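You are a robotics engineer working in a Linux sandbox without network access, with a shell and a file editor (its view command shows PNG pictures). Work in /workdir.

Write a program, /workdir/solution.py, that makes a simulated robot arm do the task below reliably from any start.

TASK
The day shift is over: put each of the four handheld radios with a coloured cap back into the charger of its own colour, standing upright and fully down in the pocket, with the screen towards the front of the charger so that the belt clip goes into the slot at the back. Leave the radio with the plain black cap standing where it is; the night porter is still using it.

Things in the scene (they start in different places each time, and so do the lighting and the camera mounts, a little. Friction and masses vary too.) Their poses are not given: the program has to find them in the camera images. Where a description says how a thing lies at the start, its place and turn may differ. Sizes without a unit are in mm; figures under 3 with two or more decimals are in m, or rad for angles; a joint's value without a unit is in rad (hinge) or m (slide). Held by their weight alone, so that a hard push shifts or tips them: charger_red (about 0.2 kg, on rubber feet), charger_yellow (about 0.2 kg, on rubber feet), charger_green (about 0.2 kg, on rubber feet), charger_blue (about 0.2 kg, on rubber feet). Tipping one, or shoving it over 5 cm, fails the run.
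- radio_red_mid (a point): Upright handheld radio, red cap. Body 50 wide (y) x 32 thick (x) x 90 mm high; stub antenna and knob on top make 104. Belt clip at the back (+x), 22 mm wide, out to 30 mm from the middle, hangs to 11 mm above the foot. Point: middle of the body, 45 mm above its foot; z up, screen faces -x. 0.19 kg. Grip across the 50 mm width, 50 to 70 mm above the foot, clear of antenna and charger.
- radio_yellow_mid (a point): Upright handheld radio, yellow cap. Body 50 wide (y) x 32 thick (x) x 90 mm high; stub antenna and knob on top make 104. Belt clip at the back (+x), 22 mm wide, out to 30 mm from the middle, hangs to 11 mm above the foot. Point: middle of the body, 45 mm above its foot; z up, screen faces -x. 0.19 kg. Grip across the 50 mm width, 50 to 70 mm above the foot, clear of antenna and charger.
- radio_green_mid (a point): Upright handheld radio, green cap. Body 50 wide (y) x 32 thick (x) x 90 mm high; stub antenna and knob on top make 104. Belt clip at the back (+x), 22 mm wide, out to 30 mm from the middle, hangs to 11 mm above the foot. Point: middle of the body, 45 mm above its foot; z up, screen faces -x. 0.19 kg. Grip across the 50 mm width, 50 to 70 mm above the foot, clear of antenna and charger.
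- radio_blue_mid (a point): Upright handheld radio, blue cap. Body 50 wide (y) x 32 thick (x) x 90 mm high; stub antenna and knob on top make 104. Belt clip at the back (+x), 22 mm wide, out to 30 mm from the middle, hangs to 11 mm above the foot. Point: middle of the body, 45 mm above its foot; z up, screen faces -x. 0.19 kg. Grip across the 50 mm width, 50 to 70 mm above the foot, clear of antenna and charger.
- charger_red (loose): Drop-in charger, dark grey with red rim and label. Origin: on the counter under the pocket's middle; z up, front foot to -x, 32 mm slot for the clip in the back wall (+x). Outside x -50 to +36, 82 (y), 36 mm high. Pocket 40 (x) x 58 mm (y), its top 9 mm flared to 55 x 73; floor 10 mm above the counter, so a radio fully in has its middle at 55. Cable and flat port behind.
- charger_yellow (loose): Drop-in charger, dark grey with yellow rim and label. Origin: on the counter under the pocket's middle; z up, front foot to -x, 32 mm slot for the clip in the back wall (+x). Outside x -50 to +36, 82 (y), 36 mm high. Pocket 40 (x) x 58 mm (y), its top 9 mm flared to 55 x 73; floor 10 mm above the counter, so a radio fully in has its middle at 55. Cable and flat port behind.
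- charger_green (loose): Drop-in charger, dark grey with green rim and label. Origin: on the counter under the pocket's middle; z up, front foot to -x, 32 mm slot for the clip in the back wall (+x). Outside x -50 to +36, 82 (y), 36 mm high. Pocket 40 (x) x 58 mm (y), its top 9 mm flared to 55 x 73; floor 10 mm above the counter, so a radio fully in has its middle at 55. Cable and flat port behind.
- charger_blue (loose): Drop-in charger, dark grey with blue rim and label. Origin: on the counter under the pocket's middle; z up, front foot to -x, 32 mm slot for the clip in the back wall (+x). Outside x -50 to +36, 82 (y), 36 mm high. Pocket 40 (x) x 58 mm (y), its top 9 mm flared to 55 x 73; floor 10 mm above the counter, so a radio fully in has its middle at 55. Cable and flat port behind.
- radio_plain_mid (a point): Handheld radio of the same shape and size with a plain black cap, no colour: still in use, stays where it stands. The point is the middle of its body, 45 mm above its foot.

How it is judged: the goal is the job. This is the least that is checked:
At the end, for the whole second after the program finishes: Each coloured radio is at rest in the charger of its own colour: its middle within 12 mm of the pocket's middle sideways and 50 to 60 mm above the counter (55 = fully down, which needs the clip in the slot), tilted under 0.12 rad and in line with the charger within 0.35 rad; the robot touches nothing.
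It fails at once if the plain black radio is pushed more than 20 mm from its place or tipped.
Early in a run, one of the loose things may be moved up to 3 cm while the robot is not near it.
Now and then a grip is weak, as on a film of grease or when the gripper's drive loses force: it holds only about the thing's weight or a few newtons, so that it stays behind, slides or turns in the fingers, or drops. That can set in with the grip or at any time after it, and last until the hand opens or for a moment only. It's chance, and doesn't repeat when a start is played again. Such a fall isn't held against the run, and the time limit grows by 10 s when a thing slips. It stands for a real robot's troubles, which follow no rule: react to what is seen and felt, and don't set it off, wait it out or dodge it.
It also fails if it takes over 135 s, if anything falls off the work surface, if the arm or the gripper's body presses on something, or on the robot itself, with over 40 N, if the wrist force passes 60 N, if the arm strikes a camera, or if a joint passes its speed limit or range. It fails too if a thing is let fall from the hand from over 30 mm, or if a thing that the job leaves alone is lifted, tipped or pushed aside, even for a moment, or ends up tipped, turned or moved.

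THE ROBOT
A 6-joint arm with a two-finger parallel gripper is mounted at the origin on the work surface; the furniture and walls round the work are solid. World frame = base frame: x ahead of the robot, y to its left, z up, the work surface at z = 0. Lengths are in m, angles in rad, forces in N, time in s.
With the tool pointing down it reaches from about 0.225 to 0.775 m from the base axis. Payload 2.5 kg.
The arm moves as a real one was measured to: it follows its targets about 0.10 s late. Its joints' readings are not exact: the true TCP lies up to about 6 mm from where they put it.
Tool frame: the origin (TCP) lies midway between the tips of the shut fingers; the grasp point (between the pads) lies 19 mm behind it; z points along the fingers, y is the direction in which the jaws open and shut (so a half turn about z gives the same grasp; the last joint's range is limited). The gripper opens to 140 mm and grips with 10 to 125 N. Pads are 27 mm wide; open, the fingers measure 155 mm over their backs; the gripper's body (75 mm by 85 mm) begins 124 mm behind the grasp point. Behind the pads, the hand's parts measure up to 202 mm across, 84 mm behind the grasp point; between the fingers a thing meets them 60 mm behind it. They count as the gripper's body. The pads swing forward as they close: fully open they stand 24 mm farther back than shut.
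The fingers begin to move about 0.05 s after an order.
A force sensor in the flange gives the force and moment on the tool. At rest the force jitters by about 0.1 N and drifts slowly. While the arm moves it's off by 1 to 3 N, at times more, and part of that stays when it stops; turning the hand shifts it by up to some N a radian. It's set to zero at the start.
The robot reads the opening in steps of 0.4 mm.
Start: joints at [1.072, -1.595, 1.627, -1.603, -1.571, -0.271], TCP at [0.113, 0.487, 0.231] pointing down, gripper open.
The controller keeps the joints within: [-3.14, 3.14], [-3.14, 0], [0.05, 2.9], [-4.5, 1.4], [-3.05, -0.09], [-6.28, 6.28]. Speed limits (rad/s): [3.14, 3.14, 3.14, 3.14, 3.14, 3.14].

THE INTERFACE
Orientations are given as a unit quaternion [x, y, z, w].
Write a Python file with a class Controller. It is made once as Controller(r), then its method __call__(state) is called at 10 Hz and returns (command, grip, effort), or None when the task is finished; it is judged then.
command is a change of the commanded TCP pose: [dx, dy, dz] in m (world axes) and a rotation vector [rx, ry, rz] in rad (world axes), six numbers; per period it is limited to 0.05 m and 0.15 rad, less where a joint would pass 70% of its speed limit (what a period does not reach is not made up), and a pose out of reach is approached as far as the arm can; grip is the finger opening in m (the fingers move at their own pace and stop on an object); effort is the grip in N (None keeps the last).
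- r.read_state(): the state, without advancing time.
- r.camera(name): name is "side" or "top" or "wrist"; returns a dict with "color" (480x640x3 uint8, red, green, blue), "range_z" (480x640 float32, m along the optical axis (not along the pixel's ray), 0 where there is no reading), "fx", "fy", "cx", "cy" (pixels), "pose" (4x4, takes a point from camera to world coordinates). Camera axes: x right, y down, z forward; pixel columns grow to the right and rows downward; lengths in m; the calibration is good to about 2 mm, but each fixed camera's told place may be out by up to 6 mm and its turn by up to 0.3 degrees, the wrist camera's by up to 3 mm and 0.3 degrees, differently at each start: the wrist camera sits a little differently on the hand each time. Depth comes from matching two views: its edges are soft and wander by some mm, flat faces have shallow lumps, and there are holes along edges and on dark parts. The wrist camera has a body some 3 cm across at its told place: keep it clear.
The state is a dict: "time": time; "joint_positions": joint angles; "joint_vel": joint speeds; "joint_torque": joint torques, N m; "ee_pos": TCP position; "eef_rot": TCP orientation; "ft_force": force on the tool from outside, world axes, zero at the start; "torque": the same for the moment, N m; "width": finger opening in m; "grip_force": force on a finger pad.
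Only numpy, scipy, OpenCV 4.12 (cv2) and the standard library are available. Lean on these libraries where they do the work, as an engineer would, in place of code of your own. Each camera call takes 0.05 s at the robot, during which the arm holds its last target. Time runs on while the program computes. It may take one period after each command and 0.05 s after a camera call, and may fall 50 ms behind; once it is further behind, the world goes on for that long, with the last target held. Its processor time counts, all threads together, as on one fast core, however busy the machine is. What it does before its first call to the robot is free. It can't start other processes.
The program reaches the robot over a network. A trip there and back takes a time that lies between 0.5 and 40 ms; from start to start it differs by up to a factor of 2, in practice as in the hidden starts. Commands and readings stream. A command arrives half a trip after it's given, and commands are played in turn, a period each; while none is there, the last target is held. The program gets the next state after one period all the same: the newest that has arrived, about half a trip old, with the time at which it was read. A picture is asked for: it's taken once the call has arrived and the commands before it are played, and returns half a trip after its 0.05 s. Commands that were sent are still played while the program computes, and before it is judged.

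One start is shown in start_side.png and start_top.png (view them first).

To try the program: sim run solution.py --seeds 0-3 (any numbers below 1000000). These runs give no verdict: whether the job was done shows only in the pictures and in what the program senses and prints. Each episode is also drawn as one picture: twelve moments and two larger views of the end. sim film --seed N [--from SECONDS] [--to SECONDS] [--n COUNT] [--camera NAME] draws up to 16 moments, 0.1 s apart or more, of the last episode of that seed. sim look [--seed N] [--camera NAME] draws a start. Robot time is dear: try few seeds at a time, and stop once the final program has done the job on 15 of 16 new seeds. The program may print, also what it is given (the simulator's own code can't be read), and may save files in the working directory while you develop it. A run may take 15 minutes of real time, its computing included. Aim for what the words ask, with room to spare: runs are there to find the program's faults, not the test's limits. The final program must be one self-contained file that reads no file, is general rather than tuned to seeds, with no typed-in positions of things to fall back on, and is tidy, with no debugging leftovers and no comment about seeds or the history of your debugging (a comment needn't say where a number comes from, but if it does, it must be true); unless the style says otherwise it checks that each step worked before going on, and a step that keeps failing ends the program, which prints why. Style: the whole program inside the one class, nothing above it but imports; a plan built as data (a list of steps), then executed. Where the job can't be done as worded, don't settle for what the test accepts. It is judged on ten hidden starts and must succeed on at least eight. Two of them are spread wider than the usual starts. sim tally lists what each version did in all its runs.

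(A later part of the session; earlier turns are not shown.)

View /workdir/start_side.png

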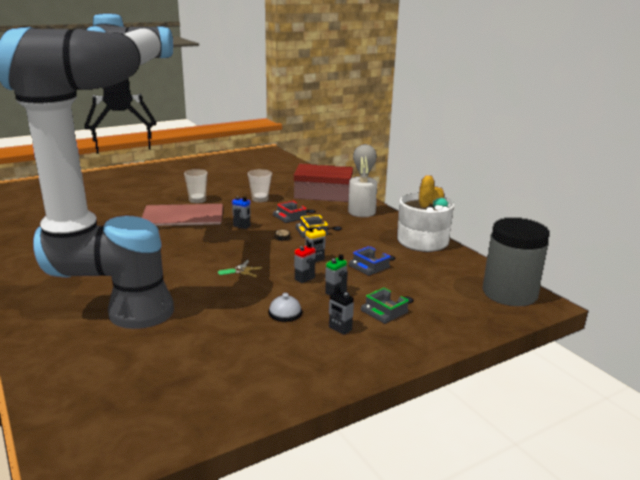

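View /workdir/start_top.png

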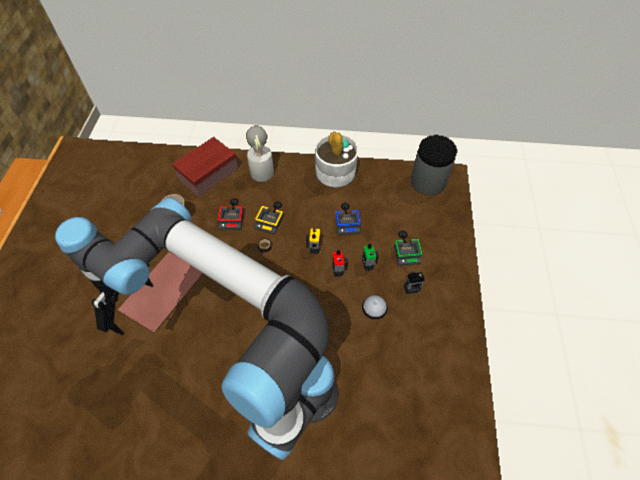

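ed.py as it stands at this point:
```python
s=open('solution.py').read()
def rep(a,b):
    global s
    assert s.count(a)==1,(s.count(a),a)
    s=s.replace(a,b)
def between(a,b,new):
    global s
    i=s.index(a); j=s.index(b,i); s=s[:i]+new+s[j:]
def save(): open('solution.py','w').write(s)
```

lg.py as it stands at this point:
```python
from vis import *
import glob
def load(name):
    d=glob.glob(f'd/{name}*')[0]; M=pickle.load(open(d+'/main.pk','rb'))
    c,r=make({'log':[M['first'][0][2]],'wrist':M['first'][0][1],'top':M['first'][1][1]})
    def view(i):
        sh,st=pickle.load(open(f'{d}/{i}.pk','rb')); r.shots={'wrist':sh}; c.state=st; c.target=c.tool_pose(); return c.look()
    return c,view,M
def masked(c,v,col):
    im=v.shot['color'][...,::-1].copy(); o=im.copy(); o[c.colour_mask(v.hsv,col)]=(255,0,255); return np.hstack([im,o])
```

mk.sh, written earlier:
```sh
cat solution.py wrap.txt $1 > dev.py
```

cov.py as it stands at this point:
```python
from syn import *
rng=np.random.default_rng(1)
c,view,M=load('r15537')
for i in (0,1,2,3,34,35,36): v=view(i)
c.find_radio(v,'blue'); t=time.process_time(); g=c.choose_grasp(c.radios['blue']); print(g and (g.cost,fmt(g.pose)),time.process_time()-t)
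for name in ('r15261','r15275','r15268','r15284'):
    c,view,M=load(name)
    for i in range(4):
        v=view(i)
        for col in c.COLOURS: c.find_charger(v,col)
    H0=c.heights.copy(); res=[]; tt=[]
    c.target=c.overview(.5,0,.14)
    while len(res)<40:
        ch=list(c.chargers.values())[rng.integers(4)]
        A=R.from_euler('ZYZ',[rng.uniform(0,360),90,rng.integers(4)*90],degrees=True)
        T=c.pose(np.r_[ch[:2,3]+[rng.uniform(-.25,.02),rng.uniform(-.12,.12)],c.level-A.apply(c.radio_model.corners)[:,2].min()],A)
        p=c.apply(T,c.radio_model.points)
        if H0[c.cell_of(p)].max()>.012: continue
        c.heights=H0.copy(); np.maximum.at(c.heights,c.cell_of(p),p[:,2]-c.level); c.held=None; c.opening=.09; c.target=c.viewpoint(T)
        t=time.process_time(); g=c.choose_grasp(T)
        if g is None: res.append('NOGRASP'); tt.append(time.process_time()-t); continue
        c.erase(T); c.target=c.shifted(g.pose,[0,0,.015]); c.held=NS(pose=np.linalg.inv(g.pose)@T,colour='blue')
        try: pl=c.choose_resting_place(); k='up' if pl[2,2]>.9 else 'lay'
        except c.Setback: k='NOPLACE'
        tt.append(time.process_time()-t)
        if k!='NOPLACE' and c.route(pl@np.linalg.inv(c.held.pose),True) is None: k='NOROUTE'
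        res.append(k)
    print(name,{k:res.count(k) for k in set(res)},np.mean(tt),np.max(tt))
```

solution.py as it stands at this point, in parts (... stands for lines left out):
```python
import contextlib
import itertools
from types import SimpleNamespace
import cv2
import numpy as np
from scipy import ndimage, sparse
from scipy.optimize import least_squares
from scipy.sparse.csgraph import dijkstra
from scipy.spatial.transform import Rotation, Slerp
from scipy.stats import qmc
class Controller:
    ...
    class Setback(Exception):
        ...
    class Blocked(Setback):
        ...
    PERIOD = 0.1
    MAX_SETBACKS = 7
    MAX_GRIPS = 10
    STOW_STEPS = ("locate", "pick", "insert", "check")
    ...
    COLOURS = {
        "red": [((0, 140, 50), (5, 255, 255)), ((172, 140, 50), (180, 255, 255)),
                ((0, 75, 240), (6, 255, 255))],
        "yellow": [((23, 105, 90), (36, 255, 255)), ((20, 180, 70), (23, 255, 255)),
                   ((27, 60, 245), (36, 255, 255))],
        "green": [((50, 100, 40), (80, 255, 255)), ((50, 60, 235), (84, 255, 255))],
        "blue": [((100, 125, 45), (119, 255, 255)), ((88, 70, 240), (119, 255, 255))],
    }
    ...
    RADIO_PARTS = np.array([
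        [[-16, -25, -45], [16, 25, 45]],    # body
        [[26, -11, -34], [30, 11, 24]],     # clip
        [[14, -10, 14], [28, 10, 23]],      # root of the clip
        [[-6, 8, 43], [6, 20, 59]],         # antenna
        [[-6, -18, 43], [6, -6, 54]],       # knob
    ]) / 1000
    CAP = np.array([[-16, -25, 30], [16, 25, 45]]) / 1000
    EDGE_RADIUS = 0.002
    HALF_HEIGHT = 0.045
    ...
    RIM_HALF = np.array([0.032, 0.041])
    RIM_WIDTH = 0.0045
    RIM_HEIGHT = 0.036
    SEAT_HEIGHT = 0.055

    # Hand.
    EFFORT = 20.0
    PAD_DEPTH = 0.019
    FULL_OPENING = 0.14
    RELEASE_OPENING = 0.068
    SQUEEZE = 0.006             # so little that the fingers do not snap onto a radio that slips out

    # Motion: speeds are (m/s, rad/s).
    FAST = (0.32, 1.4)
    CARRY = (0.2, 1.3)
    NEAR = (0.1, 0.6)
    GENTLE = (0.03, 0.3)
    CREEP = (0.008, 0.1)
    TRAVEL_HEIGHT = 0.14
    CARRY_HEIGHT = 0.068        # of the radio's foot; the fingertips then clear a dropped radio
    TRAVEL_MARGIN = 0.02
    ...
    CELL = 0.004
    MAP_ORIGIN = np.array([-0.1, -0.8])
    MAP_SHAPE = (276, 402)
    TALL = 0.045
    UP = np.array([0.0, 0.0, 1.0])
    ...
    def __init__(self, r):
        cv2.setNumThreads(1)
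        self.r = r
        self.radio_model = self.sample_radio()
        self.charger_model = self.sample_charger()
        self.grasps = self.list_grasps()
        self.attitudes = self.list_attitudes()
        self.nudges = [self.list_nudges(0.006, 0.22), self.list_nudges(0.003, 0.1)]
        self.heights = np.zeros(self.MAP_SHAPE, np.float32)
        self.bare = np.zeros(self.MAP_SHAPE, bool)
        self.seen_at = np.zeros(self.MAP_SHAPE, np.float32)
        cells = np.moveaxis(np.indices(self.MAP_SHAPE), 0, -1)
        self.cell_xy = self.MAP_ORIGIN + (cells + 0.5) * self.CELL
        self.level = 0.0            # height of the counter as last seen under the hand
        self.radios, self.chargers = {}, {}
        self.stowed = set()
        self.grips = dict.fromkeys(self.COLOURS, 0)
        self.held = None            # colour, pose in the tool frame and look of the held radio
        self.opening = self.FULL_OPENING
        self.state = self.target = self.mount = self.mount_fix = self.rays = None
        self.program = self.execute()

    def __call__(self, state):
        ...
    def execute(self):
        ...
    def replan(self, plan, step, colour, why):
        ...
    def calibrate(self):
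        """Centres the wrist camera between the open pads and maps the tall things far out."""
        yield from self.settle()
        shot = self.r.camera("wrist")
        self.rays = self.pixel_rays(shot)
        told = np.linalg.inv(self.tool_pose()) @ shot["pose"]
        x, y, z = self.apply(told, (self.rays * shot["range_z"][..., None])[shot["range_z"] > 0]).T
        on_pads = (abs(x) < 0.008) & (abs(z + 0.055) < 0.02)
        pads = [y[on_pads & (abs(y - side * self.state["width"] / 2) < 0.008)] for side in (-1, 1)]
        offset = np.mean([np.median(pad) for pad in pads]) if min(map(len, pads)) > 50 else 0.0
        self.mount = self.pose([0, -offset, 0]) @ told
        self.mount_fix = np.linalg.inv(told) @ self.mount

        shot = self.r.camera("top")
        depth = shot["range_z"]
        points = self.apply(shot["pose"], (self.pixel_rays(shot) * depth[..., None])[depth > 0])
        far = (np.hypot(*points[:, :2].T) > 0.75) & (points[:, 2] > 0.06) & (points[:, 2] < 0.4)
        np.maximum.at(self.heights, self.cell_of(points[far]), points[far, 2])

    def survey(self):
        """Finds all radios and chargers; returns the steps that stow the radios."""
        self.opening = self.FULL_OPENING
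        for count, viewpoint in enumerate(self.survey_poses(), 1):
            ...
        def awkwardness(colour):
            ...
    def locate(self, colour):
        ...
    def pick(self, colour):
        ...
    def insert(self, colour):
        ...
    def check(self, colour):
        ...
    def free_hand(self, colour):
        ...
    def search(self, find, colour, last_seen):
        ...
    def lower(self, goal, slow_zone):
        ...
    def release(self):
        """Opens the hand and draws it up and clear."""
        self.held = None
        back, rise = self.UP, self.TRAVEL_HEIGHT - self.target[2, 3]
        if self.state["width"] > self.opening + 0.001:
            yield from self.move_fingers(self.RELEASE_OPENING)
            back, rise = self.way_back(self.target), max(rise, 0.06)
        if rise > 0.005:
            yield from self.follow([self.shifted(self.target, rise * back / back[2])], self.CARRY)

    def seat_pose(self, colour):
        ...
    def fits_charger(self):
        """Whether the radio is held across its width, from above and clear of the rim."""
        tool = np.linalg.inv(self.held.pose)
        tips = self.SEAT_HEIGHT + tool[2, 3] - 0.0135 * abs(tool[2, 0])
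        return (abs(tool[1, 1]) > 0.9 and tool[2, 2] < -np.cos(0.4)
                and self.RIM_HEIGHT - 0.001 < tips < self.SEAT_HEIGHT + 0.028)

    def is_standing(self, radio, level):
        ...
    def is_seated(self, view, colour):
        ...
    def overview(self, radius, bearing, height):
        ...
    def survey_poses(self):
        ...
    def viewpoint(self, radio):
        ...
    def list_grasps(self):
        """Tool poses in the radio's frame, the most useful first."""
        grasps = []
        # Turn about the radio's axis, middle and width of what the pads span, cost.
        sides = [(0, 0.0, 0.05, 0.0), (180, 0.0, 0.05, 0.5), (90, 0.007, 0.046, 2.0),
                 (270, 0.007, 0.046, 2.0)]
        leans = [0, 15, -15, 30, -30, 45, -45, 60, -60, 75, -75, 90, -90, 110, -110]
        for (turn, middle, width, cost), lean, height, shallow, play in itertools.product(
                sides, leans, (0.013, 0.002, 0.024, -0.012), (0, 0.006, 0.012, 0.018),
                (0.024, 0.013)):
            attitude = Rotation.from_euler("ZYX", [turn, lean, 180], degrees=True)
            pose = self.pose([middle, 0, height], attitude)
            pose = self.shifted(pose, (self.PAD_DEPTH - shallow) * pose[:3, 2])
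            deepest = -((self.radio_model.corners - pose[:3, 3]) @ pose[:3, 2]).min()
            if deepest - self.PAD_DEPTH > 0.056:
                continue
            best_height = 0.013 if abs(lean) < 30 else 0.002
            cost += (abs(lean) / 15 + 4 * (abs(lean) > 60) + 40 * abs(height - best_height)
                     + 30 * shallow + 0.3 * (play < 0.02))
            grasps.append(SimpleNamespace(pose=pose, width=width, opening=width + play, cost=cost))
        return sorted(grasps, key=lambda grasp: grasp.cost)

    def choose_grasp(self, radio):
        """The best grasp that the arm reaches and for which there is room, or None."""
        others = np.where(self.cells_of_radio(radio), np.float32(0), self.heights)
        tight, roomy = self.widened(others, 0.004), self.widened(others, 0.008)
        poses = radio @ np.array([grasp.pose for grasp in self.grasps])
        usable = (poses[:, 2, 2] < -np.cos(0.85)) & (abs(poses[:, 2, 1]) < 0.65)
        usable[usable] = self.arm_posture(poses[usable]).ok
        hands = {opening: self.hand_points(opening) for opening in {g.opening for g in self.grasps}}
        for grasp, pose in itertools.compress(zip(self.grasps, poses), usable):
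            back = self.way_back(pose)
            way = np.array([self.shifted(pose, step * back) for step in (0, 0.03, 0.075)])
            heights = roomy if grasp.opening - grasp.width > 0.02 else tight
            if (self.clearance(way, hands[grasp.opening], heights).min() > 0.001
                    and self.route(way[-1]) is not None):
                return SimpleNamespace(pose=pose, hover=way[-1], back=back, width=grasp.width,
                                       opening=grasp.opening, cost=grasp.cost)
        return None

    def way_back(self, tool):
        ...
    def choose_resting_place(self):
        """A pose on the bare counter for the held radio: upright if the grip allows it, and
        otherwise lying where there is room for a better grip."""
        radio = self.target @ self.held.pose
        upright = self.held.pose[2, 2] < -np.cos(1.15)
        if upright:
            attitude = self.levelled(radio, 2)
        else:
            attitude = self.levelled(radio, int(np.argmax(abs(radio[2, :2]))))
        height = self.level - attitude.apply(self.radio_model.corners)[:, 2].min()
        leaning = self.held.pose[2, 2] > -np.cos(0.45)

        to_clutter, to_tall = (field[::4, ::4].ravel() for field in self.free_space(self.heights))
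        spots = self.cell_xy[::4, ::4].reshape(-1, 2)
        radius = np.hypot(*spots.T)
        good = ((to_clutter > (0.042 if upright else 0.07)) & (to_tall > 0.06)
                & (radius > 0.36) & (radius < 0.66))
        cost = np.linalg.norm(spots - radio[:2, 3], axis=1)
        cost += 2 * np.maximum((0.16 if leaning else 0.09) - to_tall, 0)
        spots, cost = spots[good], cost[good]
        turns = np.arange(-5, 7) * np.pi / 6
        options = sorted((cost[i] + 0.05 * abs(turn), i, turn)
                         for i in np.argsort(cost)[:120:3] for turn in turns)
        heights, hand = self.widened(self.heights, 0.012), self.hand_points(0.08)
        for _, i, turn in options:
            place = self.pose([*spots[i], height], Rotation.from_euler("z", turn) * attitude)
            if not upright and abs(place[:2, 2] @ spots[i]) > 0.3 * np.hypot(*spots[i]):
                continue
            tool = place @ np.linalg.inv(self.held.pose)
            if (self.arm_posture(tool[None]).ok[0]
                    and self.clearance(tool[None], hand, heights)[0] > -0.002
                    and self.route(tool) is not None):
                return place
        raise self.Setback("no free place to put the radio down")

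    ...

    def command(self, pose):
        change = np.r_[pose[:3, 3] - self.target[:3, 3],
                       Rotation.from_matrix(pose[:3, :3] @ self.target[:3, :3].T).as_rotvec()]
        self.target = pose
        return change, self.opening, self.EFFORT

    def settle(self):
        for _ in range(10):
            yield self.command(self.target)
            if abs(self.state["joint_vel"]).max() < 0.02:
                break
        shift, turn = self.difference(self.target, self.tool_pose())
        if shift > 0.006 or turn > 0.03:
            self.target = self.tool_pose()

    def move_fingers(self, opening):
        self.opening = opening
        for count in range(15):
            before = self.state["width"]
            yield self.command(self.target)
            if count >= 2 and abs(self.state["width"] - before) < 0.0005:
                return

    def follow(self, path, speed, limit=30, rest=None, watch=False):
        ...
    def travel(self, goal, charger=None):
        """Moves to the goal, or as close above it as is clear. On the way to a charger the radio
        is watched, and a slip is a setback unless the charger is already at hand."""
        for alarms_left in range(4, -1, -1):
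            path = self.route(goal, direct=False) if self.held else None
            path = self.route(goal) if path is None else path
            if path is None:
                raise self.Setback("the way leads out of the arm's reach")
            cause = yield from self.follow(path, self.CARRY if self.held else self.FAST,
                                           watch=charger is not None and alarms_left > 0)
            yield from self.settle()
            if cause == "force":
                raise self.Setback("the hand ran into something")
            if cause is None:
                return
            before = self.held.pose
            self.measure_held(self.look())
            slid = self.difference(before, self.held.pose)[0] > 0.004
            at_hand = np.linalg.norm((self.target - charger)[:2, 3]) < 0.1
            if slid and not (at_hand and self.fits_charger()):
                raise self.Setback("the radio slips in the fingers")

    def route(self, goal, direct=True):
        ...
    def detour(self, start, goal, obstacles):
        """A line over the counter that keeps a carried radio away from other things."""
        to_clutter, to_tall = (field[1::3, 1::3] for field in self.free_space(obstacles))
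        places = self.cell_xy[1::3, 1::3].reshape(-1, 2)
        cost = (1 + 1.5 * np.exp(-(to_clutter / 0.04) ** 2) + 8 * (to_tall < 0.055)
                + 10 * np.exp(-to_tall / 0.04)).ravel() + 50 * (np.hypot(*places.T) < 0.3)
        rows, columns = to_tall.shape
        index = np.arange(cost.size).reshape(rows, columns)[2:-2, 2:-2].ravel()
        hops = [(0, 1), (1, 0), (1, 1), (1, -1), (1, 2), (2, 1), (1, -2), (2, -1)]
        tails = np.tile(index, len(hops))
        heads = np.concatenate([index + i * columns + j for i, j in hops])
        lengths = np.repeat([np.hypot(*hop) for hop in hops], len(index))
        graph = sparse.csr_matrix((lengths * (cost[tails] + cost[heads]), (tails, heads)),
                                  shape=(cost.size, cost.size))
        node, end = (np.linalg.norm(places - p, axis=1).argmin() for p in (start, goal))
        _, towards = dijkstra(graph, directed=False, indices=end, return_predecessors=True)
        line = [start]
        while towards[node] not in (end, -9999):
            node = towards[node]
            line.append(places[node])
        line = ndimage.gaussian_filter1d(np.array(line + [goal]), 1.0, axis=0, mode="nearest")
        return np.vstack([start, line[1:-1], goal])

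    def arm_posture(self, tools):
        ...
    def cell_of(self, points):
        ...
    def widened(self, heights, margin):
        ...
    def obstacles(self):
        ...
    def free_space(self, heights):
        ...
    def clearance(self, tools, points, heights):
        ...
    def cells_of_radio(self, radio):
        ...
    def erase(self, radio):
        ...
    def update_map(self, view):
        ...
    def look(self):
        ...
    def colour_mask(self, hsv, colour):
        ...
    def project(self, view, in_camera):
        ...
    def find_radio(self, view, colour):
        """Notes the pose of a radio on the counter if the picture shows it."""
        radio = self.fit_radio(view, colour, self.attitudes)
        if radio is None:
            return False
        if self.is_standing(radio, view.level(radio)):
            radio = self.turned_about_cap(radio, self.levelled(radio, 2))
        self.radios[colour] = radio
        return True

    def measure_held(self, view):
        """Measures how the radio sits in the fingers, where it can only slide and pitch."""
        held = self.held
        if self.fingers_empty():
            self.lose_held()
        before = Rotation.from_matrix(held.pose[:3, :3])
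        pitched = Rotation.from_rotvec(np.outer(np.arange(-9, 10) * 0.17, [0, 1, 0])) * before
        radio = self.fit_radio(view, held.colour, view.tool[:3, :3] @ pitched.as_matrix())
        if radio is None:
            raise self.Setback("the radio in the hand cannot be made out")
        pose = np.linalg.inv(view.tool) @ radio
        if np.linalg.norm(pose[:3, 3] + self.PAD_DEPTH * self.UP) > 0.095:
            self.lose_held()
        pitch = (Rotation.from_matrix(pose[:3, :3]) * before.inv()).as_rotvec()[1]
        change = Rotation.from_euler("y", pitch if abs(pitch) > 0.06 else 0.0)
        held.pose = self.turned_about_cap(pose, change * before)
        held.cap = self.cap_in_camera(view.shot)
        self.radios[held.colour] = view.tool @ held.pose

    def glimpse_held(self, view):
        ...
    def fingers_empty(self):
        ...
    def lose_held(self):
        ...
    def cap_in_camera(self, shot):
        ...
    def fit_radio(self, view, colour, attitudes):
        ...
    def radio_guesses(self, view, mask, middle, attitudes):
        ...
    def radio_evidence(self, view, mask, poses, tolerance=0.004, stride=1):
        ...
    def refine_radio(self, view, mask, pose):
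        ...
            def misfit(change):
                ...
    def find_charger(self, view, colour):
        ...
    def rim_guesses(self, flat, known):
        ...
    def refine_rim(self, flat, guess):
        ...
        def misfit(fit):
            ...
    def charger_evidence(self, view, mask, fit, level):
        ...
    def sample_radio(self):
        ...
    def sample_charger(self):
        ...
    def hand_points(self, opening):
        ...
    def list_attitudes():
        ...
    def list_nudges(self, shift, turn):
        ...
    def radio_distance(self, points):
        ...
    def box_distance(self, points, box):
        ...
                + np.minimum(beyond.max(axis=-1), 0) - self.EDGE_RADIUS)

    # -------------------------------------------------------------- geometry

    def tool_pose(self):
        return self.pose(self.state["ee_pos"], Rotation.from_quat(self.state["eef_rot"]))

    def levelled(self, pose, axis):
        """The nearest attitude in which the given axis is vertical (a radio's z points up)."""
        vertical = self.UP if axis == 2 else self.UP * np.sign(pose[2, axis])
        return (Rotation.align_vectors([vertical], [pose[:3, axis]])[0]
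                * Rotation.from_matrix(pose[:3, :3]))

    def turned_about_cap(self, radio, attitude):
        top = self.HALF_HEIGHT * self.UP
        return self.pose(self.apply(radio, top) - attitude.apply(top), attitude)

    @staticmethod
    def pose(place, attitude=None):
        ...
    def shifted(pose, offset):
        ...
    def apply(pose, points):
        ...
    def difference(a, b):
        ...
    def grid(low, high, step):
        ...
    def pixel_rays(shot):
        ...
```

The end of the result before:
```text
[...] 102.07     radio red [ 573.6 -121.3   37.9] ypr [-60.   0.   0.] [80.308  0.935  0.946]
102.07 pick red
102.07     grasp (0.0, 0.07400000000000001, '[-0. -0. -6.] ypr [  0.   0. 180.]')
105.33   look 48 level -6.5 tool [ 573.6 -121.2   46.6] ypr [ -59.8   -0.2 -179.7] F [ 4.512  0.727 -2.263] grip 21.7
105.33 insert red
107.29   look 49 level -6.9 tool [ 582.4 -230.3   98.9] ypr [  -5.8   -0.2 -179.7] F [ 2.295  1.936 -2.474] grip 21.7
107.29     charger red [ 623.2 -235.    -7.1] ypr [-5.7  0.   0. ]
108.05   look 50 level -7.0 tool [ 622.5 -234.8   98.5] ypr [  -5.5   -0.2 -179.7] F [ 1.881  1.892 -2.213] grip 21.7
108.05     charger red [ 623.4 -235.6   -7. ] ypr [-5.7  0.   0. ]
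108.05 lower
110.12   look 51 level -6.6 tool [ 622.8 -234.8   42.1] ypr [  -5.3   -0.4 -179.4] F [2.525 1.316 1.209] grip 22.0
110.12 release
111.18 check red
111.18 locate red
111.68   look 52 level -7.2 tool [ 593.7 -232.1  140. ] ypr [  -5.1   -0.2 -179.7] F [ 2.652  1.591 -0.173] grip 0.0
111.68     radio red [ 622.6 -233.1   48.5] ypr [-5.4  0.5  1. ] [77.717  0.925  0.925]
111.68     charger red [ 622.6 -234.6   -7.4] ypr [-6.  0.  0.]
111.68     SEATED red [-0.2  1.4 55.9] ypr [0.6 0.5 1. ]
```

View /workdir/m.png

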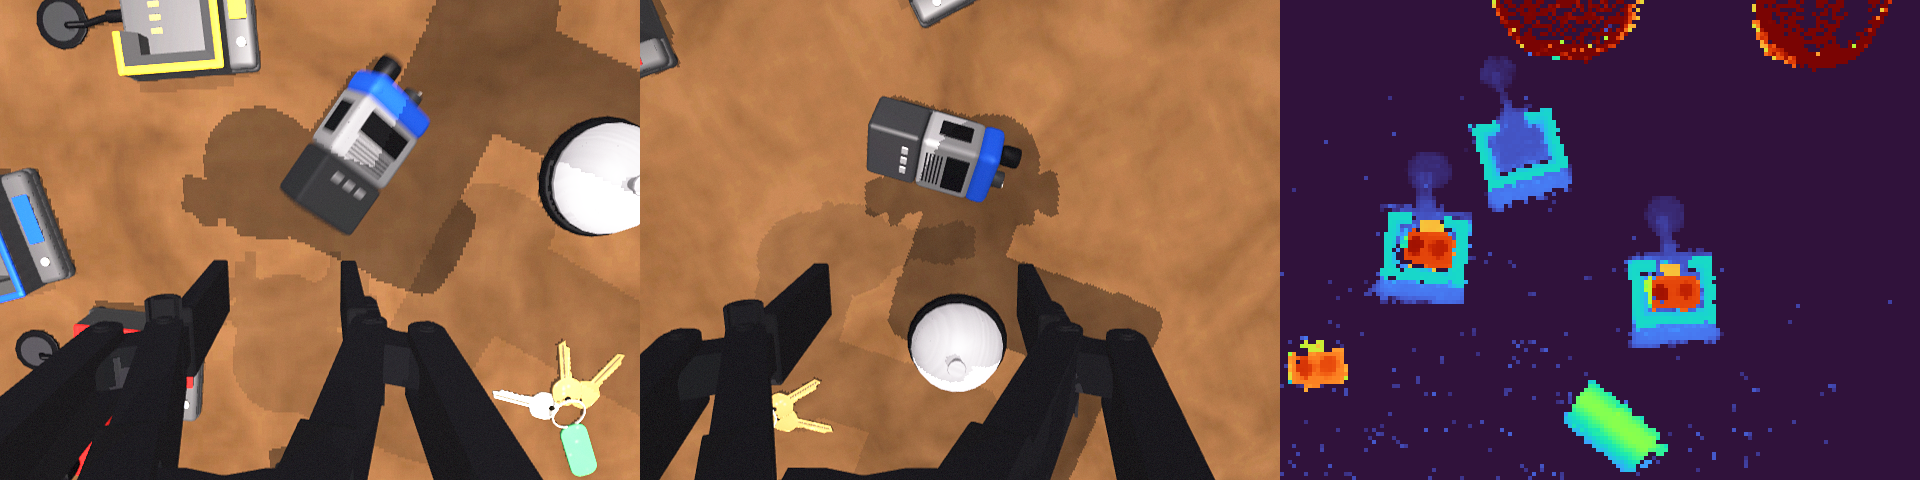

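```bash
cd /workdir; python3 - <<'E'
from ed import rep,between,save
between("        # Turn about the radio's axis, middle","        leans = [",'''        # Turn about the radio's axis, middle and width of what the pads span, cost. The diagonal
        # grips are for a radio that lies propped on the edge of its clip.
        sides = [(0, 0.0, 0.05, 0.0), (180, 0.0, 0.05, 0.5)]
        sides += [(turn, 0.007, 0.046, 2.0) for turn in (90, 270)]
        sides += [(turn, 0.0, 0.057, 5.0) for turn in (45, 135, 225, 315)]
''')
rep("(abs(poses[:, 2, 1]) < 0.65)","(abs(poses[:, 2, 1]) < 0.55)")
between('''        """Measures how the radio sits''',"        held.cap = self.cap_in",'''        """Measures how the radio sits in the fingers. Turns too small to tell from noise are
        left out: flat pads hold it square, except that it may pitch between them."""
        held = self.held
        if self.fingers_empty():
            self.lose_held()
        before = Rotation.from_matrix(held.pose[:3, :3])
        pitched = Rotation.from_rotvec(np.outer(np.arange(-9, 10) * 0.17, [0, 1, 0])) * before
        twisted = before * Rotation.from_rotvec(np.outer([-0.8, -0.4, 0.4, 0.8], self.UP))
        attitudes = view.tool[:3, :3] @ Rotation.concatenate([pitched, twisted]).as_matrix()
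        radio = self.fit_radio(view, held.colour, attitudes)
        if radio is None:
            if self.state["grip_force"] < 0.2:
                self.lose_held()
            raise self.Setback("the radio in the hand cannot be made out")
        pose = np.linalg.inv(view.tool) @ radio
        if np.linalg.norm(pose[:3, 3] + self.PAD_DEPTH * self.UP) > 0.095:
            self.lose_held()
        change = (Rotation.from_matrix(pose[:3, :3]) * before.inv()).as_rotvec()
        if np.hypot(change[0], change[2]) < 0.12:
            change *= [0, abs(change[1]) > 0.06, 0]
        held.pose = self.turned_about_cap(pose, Rotation.from_rotvec(change) * before)
''')
rep("return (abs(tool[1, 1]) > 0.9 and","return (abs(tool[1, 1]) > 0.98 and")
rep("yield from self.move_fingers(self.RELEASE_OPENING)","yield from self.move_fingers(self.state[\"width\"] + self.RELEASE_PLAY)")
rep("    RELEASE_OPENING = 0.068\n","    RELEASE_PLAY = 0.018\n")
between("    def settle(self):","    def move_fingers",'''    def settle(self):
        """Waits for the arm to arrive; if it stops elsewhere, that becomes the target."""
        for _ in range(7):
            yield self.command(self.target)
            shift, turn = self.difference(self.target, self.tool_pose())
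            if shift < 0.0008 and turn < 0.003 and abs(self.state["joint_vel"]).max() < 0.02:
                return
        self.target = self.tool_pose()

''')
rep("""            slid = self.difference(before, self.held.pose)[0] > 0.004
""","""            slid = self.difference(before, self.held.pose)[0] > 0.004
""")
save()
s=open('cov.py').read().replace("rng.integers(4)*90]","rng.choice([0,90,180,270,45,-45,135,-135])]").replace(",True) is None",") is None");open('cov.py','w').write(s)
E
export OMP_NUM_THREADS=1 OPENBLAS_NUM_THREADS=1; python3 cov.py
python3 -c "
from lg import *
c,view,M=load('r16033')
for i in (0,1,2,3,31,32): v=view(i)
c.find_radio(v,'blue'); g=c.choose_grasp(c.radios['blue']); print(g.cost,fmt(g.pose))"
cat > lay.txt <<'E'

Logged=Controller
class Controller(Logged):
    """Tips two radios onto their backs or sides before stowing them."""
    def __init__(s,r):
        super().__init__(r); s.done=set(); s.rng=np.random.default_rng()
    def insert(s,c):
        if c not in s.done and len(s.done)<2:
            s.done.add(c)
            radio=s.target@s.held.pose; s.held.pose=s.held.pose.copy()
            tc,tt=s.free_space(s.heights); r=np.hypot(*s.cell_xy.transpose(2,0,1))
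            k=np.unravel_index(np.argmax(np.minimum(tc,tt)*(r>.38)*(r<.55)*(abs(s.cell_xy[...,1])<.33)),tc.shape)
            a=s.rng.uniform(.6,.9)*s.rng.choice([-1,1]); A=Rotation.from_rotvec(.6*np.array([np.sin(a),np.cos(a),0]))*Rotation.identity()
            A=Rotation.from_euler('z',s.rng.uniform(-3,3))*A
            T=s.pose([*s.cell_xy[k],s.level+.002-A.apply(s.radio_model.corners)[:,2].min()],A)
            g=T@np.linalg.inv(s.held.pose)
            yield from s.travel(g); yield from s.follow([g],s.NEAR); yield from s.settle()
            s.radios[c]=T; s.held=None; s.say('INJECT')
            yield from s.move_fingers(.13); yield from s.release()
            raise s.Setback('injected')
        return (yield from super().insert(c))
E
sh mk.sh lay.txt; sim run dev.py --seeds 11-12
```

```text
(5.84, '[631.1 -61.2  38.7] ypr [  80.2   18.8 -177.4]') 0.024003887999999973
r15261 {'NOGRASP': 3, 'up': 31, 'NOPLACE': 1, 'lay': 5} 0.032892127174999994 0.08602275599999998
r15275 {'NOGRASP': 1, 'up': 37, 'NOPLACE': 2} 0.028712830675000002 0.1020396020000005
r15268 {'NOGRASP': 4, 'up': 29, 'NOPLACE': 2, 'lay': 5} 0.028410301749999988 0.06574674900000055
r15284 {'NOGRASP': 1, 'up': 35, 'NOPLACE': 3, 'lay': 1} 0.025459408950000095 0.06546529600000017
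8.18 [ 420.4 -156.9   17.2] ypr [ 52.7 -44.4 179.7]
seed 11: ran (126.25 s, 0.97 s of it while the program computed)
  peaks (forces smoothed over 0.04 s; joint_speed as a share of its limit): {'wrist_N': 16.13, 'joint_speed': 0.68}
  printed:
    /workdir/dev.py:221: UserWarning: Gimbal lock detected. Setting third angle to zero since it is not possible to uniquely determine all angles.
      grasp = self.choose_grasp(radio)
    /workdir/dev.py:243: UserWarning: Gimbal lock detected. Setting third angle to zero since it is not possible to uniquely determine all angles.
      self.measure_held(self.look())
    /workdir/dev.py:790: UserWarning: Gimbal lock detected. Setting third angle to zero since it is not possible to uniquely determine all angles.
      self.measure_held(view)
    18.2 s, insert green: injected
    58.4 s, insert yellow: injected
    124.8 s: all four radios are in their chargers
    log r16325_1867
     48.12     SEATED green [ 0.1  0.5 55.6] ypr [1.3 0.9 0.1]
     98.52     SEATED yellow [ 0.8 -0.1 55.7] ypr [1.6 0.7 0.2]
    111.27     SEATED red [-0.3  0.5 55.6] ypr [2.3 0.6 0.1]
    124.82     SEATED blue [-0.5  0.  55.6] ypr [1.  0.3 0.4]
seed 12: ran (115.94 s, 1.02 s of it while the program computed)
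  peaks (forces smoothed over 0.04 s; joint_speed as a share of its limit): {'wrist_N': 19.7, 'joint_speed': 0.66}
  printed:
    20.1 s, insert yellow: injected
    56.5 s, insert blue: injected
    114.4 s: all four radios are in their chargers
    log r16301_1868
     45.03     SEATED yellow [-0.1  0.8 55.5] ypr [-1.4  1.   0.1]
     85.65     SEATED blue [-2.1  1.2 55.7] ypr [1.5 1.1 1.1]
     99.42     SEATED green [-0.4  0.9 55.5] ypr [-0.6  0.6  0.6]
    114.44     SEATED red [-1.   1.2 55.5] ypr [-0.6  0.6  0.9]
seed 11 drawn, picture: /workdir/pics/film_17_11.png
seed 12 drawn, picture: /workdir/pics/film_17_12.png
2 run
```

```bash
cd /workdir; for r in r16325 r16301; do sed -n '/INJECT/,/insert/p' d/$r*/ev.txt >/dev/null; awk '/INJECT/{p=1} /^ *[0-9.]+ insert/{p=0} p' d/$r*/ev.txt | grep -vE "release|free_hand|locate" | cut -c1-110; echo; done
```

View /workdir/pics/film_17_11.png

```text
 16.86 INJECT
 18.16 SETBACK insert green injected
 19.26   look 6 level -5.9 tool [ 261.3 -282.   140.1] ypr [ -47.2   -0.  -180. ] F [-0.702  3.528  0.078] gri
 19.26 search green
 20.12   look 7 level -6.8 tool [ 268.  -289.4  259.9] ypr [-47.2  -5.7 180. ] F [-1.435  4.342 -0.673] grip 0
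 20.12     radio green [ 371.1 -393.4   16.7] ypr [-172.3    0.1  -90. ] [126.403   0.847   0.891]
 21.18   look 8 level -6.0 tool [ 329.8 -349.6  139.9] ypr [ -46.7    0.  -180. ] F [-1.217  4.289  0.74 ] gri
 21.18     radio green [ 370.3 -393.8   18.2] ypr [-173.3    0.2  -90. ] [152.728   0.945   0.969]
 21.18 pick green
 21.18     grasp (5.18, 0.07, '[ 7.   9.2 -7.2] ypr [ 90. -45. 180.]')
 25.40   look 9 level -0.9 tool [ 362.5 -387.6   23.9] ypr [ -83.2   45.  -179.8] F [ 0.163 -0.105 -1.557] gri
 25.40     held [ -5.3  -7.  -15.9] ypr [ 90.   0. 135.]
 25.57   look 10 level -0.9 tool [ 362.5 -387.5   23.9] ypr [ -83.2   45.  -179.8] F [ 0.12  -0.084 -1.692] gr
 25.57     held [ -5.4  -7.  -15.9] ypr [ 90.   0. 135.]
 28.13   look 11 level -8.6 tool [ 296.9 -461.6  104.4] ypr [-83.1 -44.8 180. ] F [-0.275  7.372 -4.519] grip 
 28.13     held [ -5.6  -7.  -16. ] ypr [ 90.   0. 135.]
 28.13 lower
 33.20   look 12 level -6.2 tool [ 331.8 -442.6  140.3] ypr [-173.2   -0.  -180. ] F [2.096 2.687 0.227] grip 
 33.20     radio green [ 306.4 -446.6   38.9] ypr [-173.    0.    0.] [75.381  0.914  0.914]
 33.20 pick green
 33.20     grasp (0.0, 0.07400000000000001, '[-0.  0. -6.] ypr [  0.   0. 180.]')
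 36.52   look 13 level -5.7 tool [ 306.4 -446.6   48. ] ypr [-173.   -0.  180.] F [ 2.806  2.718 -1.668] grip 
 36.52     held [ 0.6 -0.3 -6.5] ypr [   0.    0. -180.]
 57.12 INJECT
 58.42 SETBACK insert yellow injected
 61.12   look 20 level -5.8 tool [ 195.5 -277.1  140.3] ypr [ -54.8   -0.  -180. ] F [-0.812  3.574  0.402] gr
 61.12     radio yellow [ 200.6 -256.2   24.3] ypr [84.6 88.7 -5.7] [206.025   0.794   0.974]
 61.98   look 21 level -5.6 tool [ 163.7 -209.3  140.4] ypr [-52.   -0.1 180. ] F [-1.393  3.447  0.437] grip 
 61.98     radio yellow [ 202.2 -256.2   23.9] ypr [96.2 88.9  5.3] [217.666   0.799   0.978]
 61.98 pick yellow
 61.98     grasp (10.0, 0.07400000000000001, '[19. -0.  2.] ypr [180. -90.   0.]')
 67.31   look 22 level -5.1 tool [ 202.1 -253.9   20.1] ypr [  90.9   -1.1 -179.9] F [ 0.496  0.057 -1.782] gr
 67.31     held [ -8.2  -0.2 -19.6] ypr [180. -90.   0.]
 67.47   look 23 level -5.0 tool [ 202.1 -253.8   20.1] ypr [  90.9   -1.1 -179.9] F [ 0.547 -0.246 -1.738] gr
 67.47     held [ -8.2  -0.3 -19.6] ypr [180. -90.   0.]
 69.04   look 24 level -5.6 tool [ 306.2 -311.    73.5] ypr [  60.9   -0.  -180. ] F [-1.096  0.058 -1.268] gr
 69.04     held [ -8.2  -0.2 -19.5] ypr [180. -90.   0.]
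 69.04 lower
 74.10   look 25 level -5.9 tool [ 260.9 -275.   140.3] ypr [ -46.5   -0.  -180. ] F [-1.188  3.59   0.094] gr
 74.10     radio yellow [ 302.8 -312.5   23.7] ypr [94.7 89.  34.1] [213.018   0.792   0.969]
 74.10 pick yellow
 74.10     grasp (3.0, 0.07400000000000001, '[ 13.4  -0.  -11.4] ypr [  0. -45. 180.]')
 79.11   look 26 level -3.1 tool [ 297.2 -322.2   25.1] ypr [  61.1   44.1 -179.2] F [ 1.73   3.648 -1.325] gr
 79.11     held [ -8.8  -0.4 -13.9] ypr [   0.  -45. -180.]
 79.28   look 27 level -3.1 tool [ 297.2 -322.2   25.1] ypr [  61.1   44.1 -179.2] F [ 1.662  3.672 -1.74 ] gr
 79.28     held [ -8.9  -0.3 -14. ] ypr [   0.  -45. -180.]
 81.44   look 28 level -5.5 tool [ 374.1 -320.1  106.4] ypr [  61.1  -45.  -180. ] F [-2.705 -2.08  -4.001] gr
 81.44     held [ -9.   -0.3 -13.9] ypr [   0.  -45. -180.]
 81.44 lower
 85.81   look 29 level -6.1 tool [ 351.7 -360.4  140.3] ypr [  61.1   -0.  -180. ] F [-0.256  0.55   0.127] gr
 85.81     radio yellow [ 363.5 -337.3   39.3] ypr [62.  0.  0.] [77.391  0.925  0.925]
 85.81 pick yellow
 85.81     grasp (0.0, 0.07400000000000001, '[ 0.  0. -6.] ypr [  0.   0. 180.]')
 89.08   look 30 level -5.5 tool [ 363.5 -337.4   48.4] ypr [  62.   -0. -180.] F [-0.683 -0.044 -1.772] grip 
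 89.08     held [ 0.  -0.3 -6.2] ypr [  0.   0. 180.]

 18.77 INJECT
 20.07 SETBACK insert yellow injected
 21.27   look 6 level -1.8 tool [207.2 244.2 140. ] ypr [ 49.7  -0.  180. ] F [ 0.2   1.15 -0.1 ] grip 0.0
 21.27     radio yellow [238.4 366.5  27.7] ypr [155.6  88.6  28.5] [205.852   0.764   0.933]
 22.18   look 7 level -1.9 tool [205.6 316.  140. ] ypr [  56.9    0.  -180. ] F [-0.39   0.55   0.385] grip 0
 22.18     radio yellow [240.9 365.3  27.4] ypr [162.5  88.8  33.5] [215.703   0.796   0.973]
 22.18 pick yellow
 22.18     grasp (3.0, 0.07400000000000001, '[ 13.4  -0.  -11.4] ypr [  0. -45. 180.]')
 26.77   look 8 level -2.1 tool [247.7 356.5  28.6] ypr [ 129.6   44.  -179.1] F [ 0.444 -0.998 -1.136] grip 2
 26.77     held [ -3.1   0.1 -15.5] ypr [ -0. -45. 180.]
 26.93   look 9 level -2.1 tool [247.7 356.5  28.6] ypr [ 129.6   44.  -179.1] F [ 0.344 -1.19  -1.379] grip 2
 26.93     held [ -3.1   0.  -15.5] ypr [ -0. -45. 180.]
 29.10   look 10 level 0.0 tool [181.6 332.1 102. ] ypr [ 129.6  -45.  -180. ] F [ 0.591 -0.143 -1.777] grip 2
 29.10     held [ -3.1   0.  -15.5] ypr [ -0. -45. 180.]
 29.10 lower
 32.94   look 11 level -1.9 tool [209. 299. 140.] ypr [ 129.6   -0.  -180. ] F [-0.097 -0.63  -0.205] grip 0.0
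 32.94     radio yellow [189.5 319.6  43.3] ypr [131.3   0.    0. ] [75.508  0.914  0.914]
 32.94 pick yellow
 32.94     grasp (0.0, 0.07400000000000001, '[-0. -0. -6.] ypr [  0.   0. 180.]')
 36.20   look 12 level -1.6 tool [189.5 319.5  52.2] ypr [ 131.3   -0.  -180. ] F [ 0.704 -0.856 -1.68 ] grip 
 36.20     held [-0.4 -0.2 -6.2] ypr [ -0.   0. 180.]
 55.23 INJECT
 56.53 SETBACK insert blue injected
 60.83   look 19 level -1.8 tool [190.4 257.7 140. ] ypr [ 53.5  -0.  180. ] F [-0.671  1.154 -0.202] grip 0.0
 60.83     radio blue [149.6 367.   23.3] ypr [  4.9   1.8 -89.6] [138.057   0.883   0.929]
 61.83   look 20 level -1.8 tool [127.  311.4 140. ] ypr [ 67.8  -0.  180. ] F [-0.175  0.126  0.249] grip 0.0
 61.83     radio blue [152.1 365.7  22.3] ypr [  5.8   1.2 -89.6] [147.962   0.92    0.962]
 61.83 pick blue
 61.83     grasp (5.18, 0.07, '[ 7.   9.2 -7.2] ypr [ 90. -45. 180.]')
 65.94   look 21 level -1.1 tool [159.6 359.3  27.8] ypr [  96.9   44.6 -178.4] F [-0.468 -0.692 -1.522] grip 
 65.94     held [ -3.4  -6.8 -11.6] ypr [ 90.  -0. 135.]
 66.11   look 22 level -1.1 tool [159.6 359.3  27.8] ypr [  96.9   44.6 -178.4] F [-0.456 -0.853 -1.547] grip 
 66.11     held [ -3.4  -6.9 -11.6] ypr [ 90.  -0. 135.]
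 68.28   look 23 level 1.0 tool [205.1 414.5 105.9] ypr [ 126.9  -45.  -180. ] F [-0.319 -0.419 -2.267] grip 2
 68.28     held [ -3.4  -6.9 -11.6] ypr [ 90.  -0. 135.]
 68.28 lower
 72.83   look 24 level -2.0 tool [182.  383.9 140. ] ypr [ 36.9  -0.  180. ] F [0.197 1.931 0.335] grip 0.0
 72.83     radio blue [205.6 400.7  42.7] ypr [37.2  0.   0. ] [75.493  0.913  0.913]
 72.83 pick blue
 72.83     grasp (0.0, 0.07400000000000001, '[ 0.  0. -6.] ypr [  0.   0. 180.]')
 76.10   look 25 level -0.5 tool [205.5 400.6  51.6] ypr [ 37.2   0.  180. ] F [-0.608  1.312 -2.616] grip 20.
 76.10     held [ 0.1 -0.3 -6.5] ypr [   0.    0. -180.]
```

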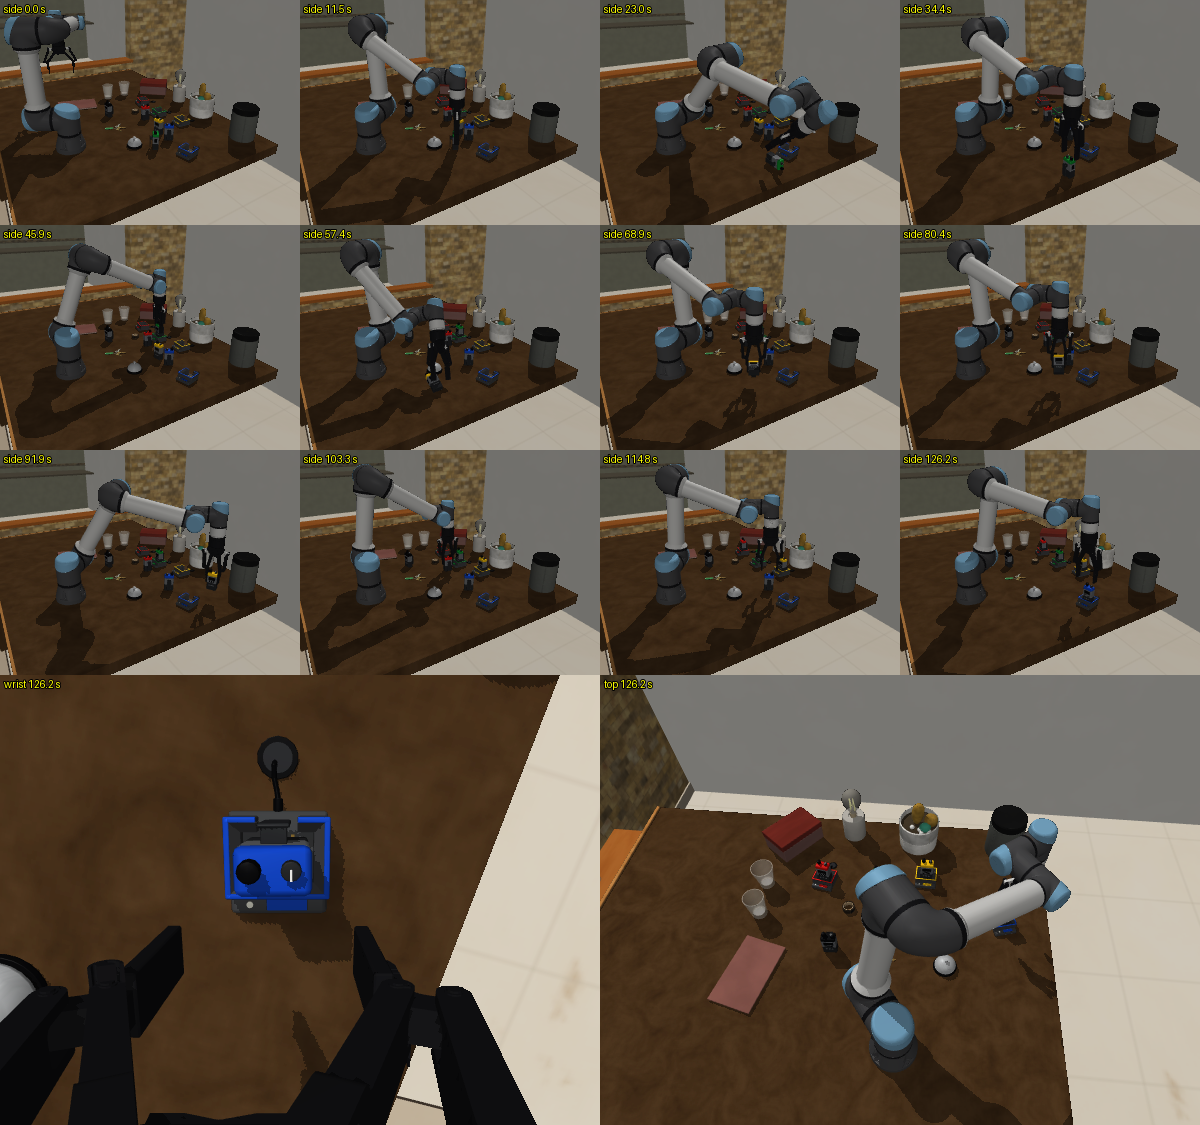

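```bash
cd /workdir; python3 - <<'E'
from ed import rep,between,save
rep('''        """Centres the wrist camera between the open pads and maps the tall things far out."""
''','''        """Centres the wrist camera between the open pads; maps the counter's edge and the tall
        things far out with the top camera."""
''')
rep("""        np.maximum.at(self.heights, self.cell_of(points[far]), points[far, 2])
""","""        np.maximum.at(self.heights, self.cell_of(points[far]), points[far, 2])
        eye, below = shot["pose"][:3, 3], points[points[:, 2] < -0.15]
        counter = np.ones(self.MAP_SHAPE, np.uint8)
        counter[self.cell_of(eye + (below - eye) * eye[2] / (eye[2] - below[:, 2:]))] = 0
        self.to_edge = cv2.distanceTransform(counter, cv2.DIST_L2, 5) * self.CELL
""")
rep("self.mount_fix = self.rays = None","self.mount_fix = self.rays = self.to_edge = None")
between("        cost = (1 + 1.5 * np.exp","        rows, columns = to_tall.shape",'''        cost = (1 + np.exp(-(to_clutter / 0.04) ** 2) + 3 * (to_tall < 0.055)
                + 5 * np.exp(-to_tall / 0.04) + 80 * np.maximum(0.2 - self.to_edge[1::3, 1::3], 0))
        cost = cost.ravel() + 50 * (np.hypot(*places.T) < 0.3)
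''')
between("        if upright:\n            attitude = self.levelled","        leaning = ",'''        vertical = self.UP if upright else np.cross(self.held.pose[1, :3], self.UP)
        attitude = self.levelled(radio, vertical if upright or radio[2, :3] @ vertical > 0
                                 else -vertical)
        hand = self.hand_points(0.08)
        fingers = attitude.apply(self.apply(np.linalg.inv(self.held.pose), hand))
        height = self.level - min(attitude.apply(self.radio_model.corners)[:, 2].min(),
                                  fingers[:, 2].min() - 0.005)
''')
rep("heights, hand = self.widened(self.heights, 0.012), self.hand_points(0.08)","heights = self.widened(self.heights, 0.012)")
rep("""        spots, cost = spots[good], cost[good]
""","""        cost += 2 * np.maximum(0.18 - self.to_edge[::4, ::4].ravel(), 0)
        spots, cost = spots[good], cost[good]
""")
rep("self.levelled(radio, 2))","self.levelled(radio, self.UP))")
between("    def levelled(","    def turned_about_cap",'''    def levelled(self, pose, axis):
        """The attitude nearest to a pose's in which one of its own directions points up."""
        attitude = Rotation.from_matrix(pose[:3, :3])
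        return Rotation.align_vectors([self.UP], [attitude.apply(axis)])[0] * attitude

''')
save()
s=open('lay.txt').read()
s=s.replace("len(s.done)<2","len(s.done)<1").replace("a=s.rng.uniform(.6,.9)*s.rng.choice([-1,1])","a=0.")
s+='''
    def choose_resting_place(s):
        if abs(s.held.pose[2,2])<.8 and 'x' not in s.done:
            s.done.add('x'); radio=s.target@s.held.pose
            A=Rotation.from_matrix(radio[:3,:3])*Rotation.from_euler('z',.5)
            f=A.apply(s.apply(np.linalg.inv(s.held.pose),s.hand_points(.075)))
            return s.pose([*radio[:2,3],s.level-min(f[:,2].min()-.008,A.apply(s.radio_model.corners)[:,2].min())],A)
        return super().choose_resting_place()
'''
open('roll.txt','w').write(s)
E
sed -i 's/^import pickle, time, os/import pickle, time, os, warnings; warnings.filterwarnings("ignore",message="Gimbal")/' wrap.txt
export OMP_NUM_THREADS=1 OPENBLAS_NUM_THREADS=1; python3 cov.py; python3 -c "
from lg import *
c,view,M=load('r16325'); print(np.round(c.to_edge[::25,::25],2))"
sh mk.sh roll.txt; sim run dev.py --seeds 13-14; for r in $(ls -dt d/r*|head -2); do awk '/INJECT/{p=1} /^ *[0-9.]+ insert/{p=0} p' $r/ev.txt | grep -vE "release|free_hand|locate" | cut -c1-110; echo; done
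```

```text
(5.84, '[631.1 -61.2  38.7] ypr [  80.2   18.8 -177.4]') 0.021835004000000158
r15261 {'lay': 6, 'up': 31, 'NOGRASP': 3} 0.038288936650000015 0.08352639599999989
r15275 {'lay': 2, 'up': 37, 'NOGRASP': 1} 0.034278285700000063 0.1250530249999997
r15268 {'lay': 7, 'up': 29, 'NOGRASP': 4} 0.029059628050000043 0.07778298900000014
r15284 {'lay': 4, 'up': 35, 'NOGRASP': 1} 0.026090846175000126 0.06711335800000029
[[0.   0.   0.   0.04 0.14 0.24 0.34 0.44 0.54 0.64 0.74 0.79 0.73 0.67 0.65 0.63 0.61]
 [0.   0.   0.   0.04 0.14 0.24 0.34 0.44 0.54 0.64 0.74 0.71 0.65 0.59 0.55 0.53 0.51]
 [0.   0.   0.   0.04 0.14 0.24 0.34 0.44 0.54 0.64 0.73 0.65 0.57 0.51 0.45 0.43 0.41]
 [0.   0.   0.   0.03 0.13 0.23 0.33 0.43 0.53 0.63 0.67 0.59 0.51 0.43 0.37 0.33 0.31]
 [0.   0.   0.   0.04 0.14 0.24 0.34 0.44 0.54 0.64 0.64 0.54 0.45 0.37 0.29 0.23 0.21]
 [0.   0.   0.   0.04 0.14 0.24 0.34 0.44 0.54 0.57 0.55 0.53 0.43 0.33 0.23 0.15 0.11]
 [0.   0.   0.   0.04 0.14 0.24 0.34 0.44 0.47 0.47 0.45 0.47 0.41 0.31 0.21 0.11 0.01]
 [0.   0.   0.   0.04 0.14 0.24 0.34 0.35 0.37 0.37 0.35 0.37 0.37 0.3  0.2  0.1  0.  ]
 [0.   0.   0.   0.05 0.15 0.25 0.24 0.25 0.27 0.27 0.25 0.27 0.27 0.28 0.2  0.1  0.  ]
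 [0.   0.   0.   0.04 0.14 0.15 0.14 0.15 0.19 0.17 0.15 0.18 0.17 0.18 0.17 0.1  0.  ]
 [0.   0.   0.   0.05 0.1  0.06 0.04 0.05 0.1  0.08 0.05 0.09 0.07 0.08 0.07 0.06 0.  ]
 [0.   0.   0.   0.   0.   0.   0.   0.   0.   0.   0.   0.   0.   0.   0.   0.   0.  ]]
seed 13: ran (93.39 s, 1.07 s of it while the program computed)
  peaks (forces smoothed over 0.04 s; joint_speed as a share of its limit): {'wrist_N': 10.22, 'joint_speed': 0.59}
  printed:
    17.6 s, insert red: injected
    91.9 s: all four radios are in their chargers
    log r16518_1960
     54.25     SEATED red [ 0.1  0.8 55.4] ypr [ 0.5 -0.2  1.3]
     68.63     SEATED green [ 0.4  1.1 55.6] ypr [0.5 0.7 1.2]
     79.39     SEATED blue [-0.   0.7 55.5] ypr [0.7 0.5 0.6]
     91.89     SEATED yellow [-0.4  0.7 55.6] ypr [-0.4  0.6  0.1]
seed 14: ran (69.73 s, 0.29 s of it while the program computed)
  peaks (forces smoothed over 0.04 s; joint_speed as a share of its limit): {'wrist_N': 16.54, 'joint_speed': 0.45}
  printed:
    12.1 s, insert yellow: the way leads out of the arm's reach
    68.3 s: all four radios are in their chargers
    log r16494_1962
     27.87     SEATED yellow [ 0.   1.3 55.7] ypr [0.4 0.6 1.1]
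     42.87     SEATED blue [ 0.1  1.  55.7] ypr [-0.6  0.7  0.6]
     55.02     SEATED red [-0.5  1.4 55.7] ypr [1.4 0.5 0.9]
     68.26     SEATED green [-0.1  0.3 55.7] ypr [1.2 0.6 1. ]
seed 13 drawn, picture: /workdir/pics/film_19_13.png
seed 14 drawn, picture: /workdir/pics/film_19_14.png
2 run
 16.25 INJECT
 17.55 SETBACK insert red injected
 21.85   look 6 level -3.1 tool [ 287.3 -283.8  140. ] ypr [-44.7  -0.  180. ] F [6.276 1.768 0.155] grip 0.0
 21.85     radio red [ 382.1 -308.    26.7] ypr [27.5 89.4  9.9] [220.026   0.797   0.974]
 22.69   look 7 level -3.1 tool [ 335.2 -270.3  140. ] ypr [ -38.9    0.  -180. ] F [ 5.638  2.333 -0.42 ] gri
 22.69     radio red [ 381.8 -308.8   26.5] ypr [67.1 89.2 49.1] [217.956   0.8     0.978]
 22.69 pick red
 22.69     grasp (3.3, 0.063, '[ 13.4   0.  -11.4] ypr [  0. -45. 180.]')
 27.22   look 8 level -2.1 tool [ 371.1 -312.1   27.8] ypr [  18.6   44.4 -179.1] F [ 6.331  3.692 -4.044] gri
 27.22     held [ -4.   -0.2 -16.3] ypr [ -0. -45. 180.]
 27.38   look 9 level -2.1 tool [ 371.  -312.1   27.8] ypr [  18.6   44.5 -179.1] F [ 6.299  3.888 -4.032] gri
 27.38     held [ -4.   -0.3 -16.3] ypr [ -0. -45. 180.]
 28.65   look 10 level -1.7 tool [ 368.9 -305.6   83.6] ypr [  43.8   37.6 -141.9] F [ 6.883  1.642 -2.43 ] gr
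 28.65     held [ -4.   -0.2 -16.4] ypr [ -0. -45. 180.]
 28.65 lower
 33.52   look 11 level -3.1 tool [ 332.7 -271.4  140.1] ypr [ -39.2   -0.  -180. ] F [ 5.874  1.893 -0.171] gr
 33.52     radio red [ 378.3 -295.7   26.5] ypr [59.5 89.5 38.9] [216.466   0.8     0.978]
 34.14   look 12 level -3.1 tool [ 331.1 -258.8  140. ] ypr [-38.  -0. 180.] F [5.833 2.084 0.058] grip 0.0
 34.14     radio red [ 377.8 -294.3   26.5] ypr [47.1 89.4 29.7] [211.882   0.79    0.965]
 34.14 pick red
 34.14     grasp (4.0, 0.07400000000000001, '[16.5  0.  -7.5] ypr [  0. -60. 180.]')
 38.42   look 13 level -2.4 tool [ 370.8 -296.3   24.9] ypr [  17.6   29.5 -179.6] F [ 4.838  3.124 -3.802] gr
 38.42     held [ -4.3  -0.3 -17.3] ypr [ -0. -60. 180.]
 38.58   look 14 level -2.4 tool [ 370.8 -296.3   24.9] ypr [  17.6   29.5 -179.6] F [ 5.083  3.322 -3.291] gr
 38.58     held [ -4.4  -0.4 -17.4] ypr [ -0. -60. 180.]
 40.75   look 15 level -1.5 tool [ 398.4 -361.   105.5] ypr [  17.7  -60.  -179.9] F [-1.321  2.012 -5.304] gr
 40.75     held [ -4.5  -0.4 -17.3] ypr [ -0. -60. 180.]
 40.75 lower
 44.92   look 16 level -3.3 tool [ 353.6 -375.1  140. ] ypr [  17.7   -0.  -180. ] F [ 2.878  3.271 -0.138] gr
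 44.92     radio red [ 380.3 -365.9   42. ] ypr [18.4  0.   0. ] [77.483  0.924  0.924]
 44.92 pick red
 44.92     grasp (0.0, 0.07400000000000001, '[ 0.  0. -6.] ypr [  0.   0. 180.]')
 48.18   look 17 level -2.9 tool [ 380.3 -365.7   50.8] ypr [  18.4    0.  -180. ] F [ 2.676  2.744 -2.634] gr
 48.18     held [-0.9 -0.2 -6.2] ypr [   0.    0. -180.]
```

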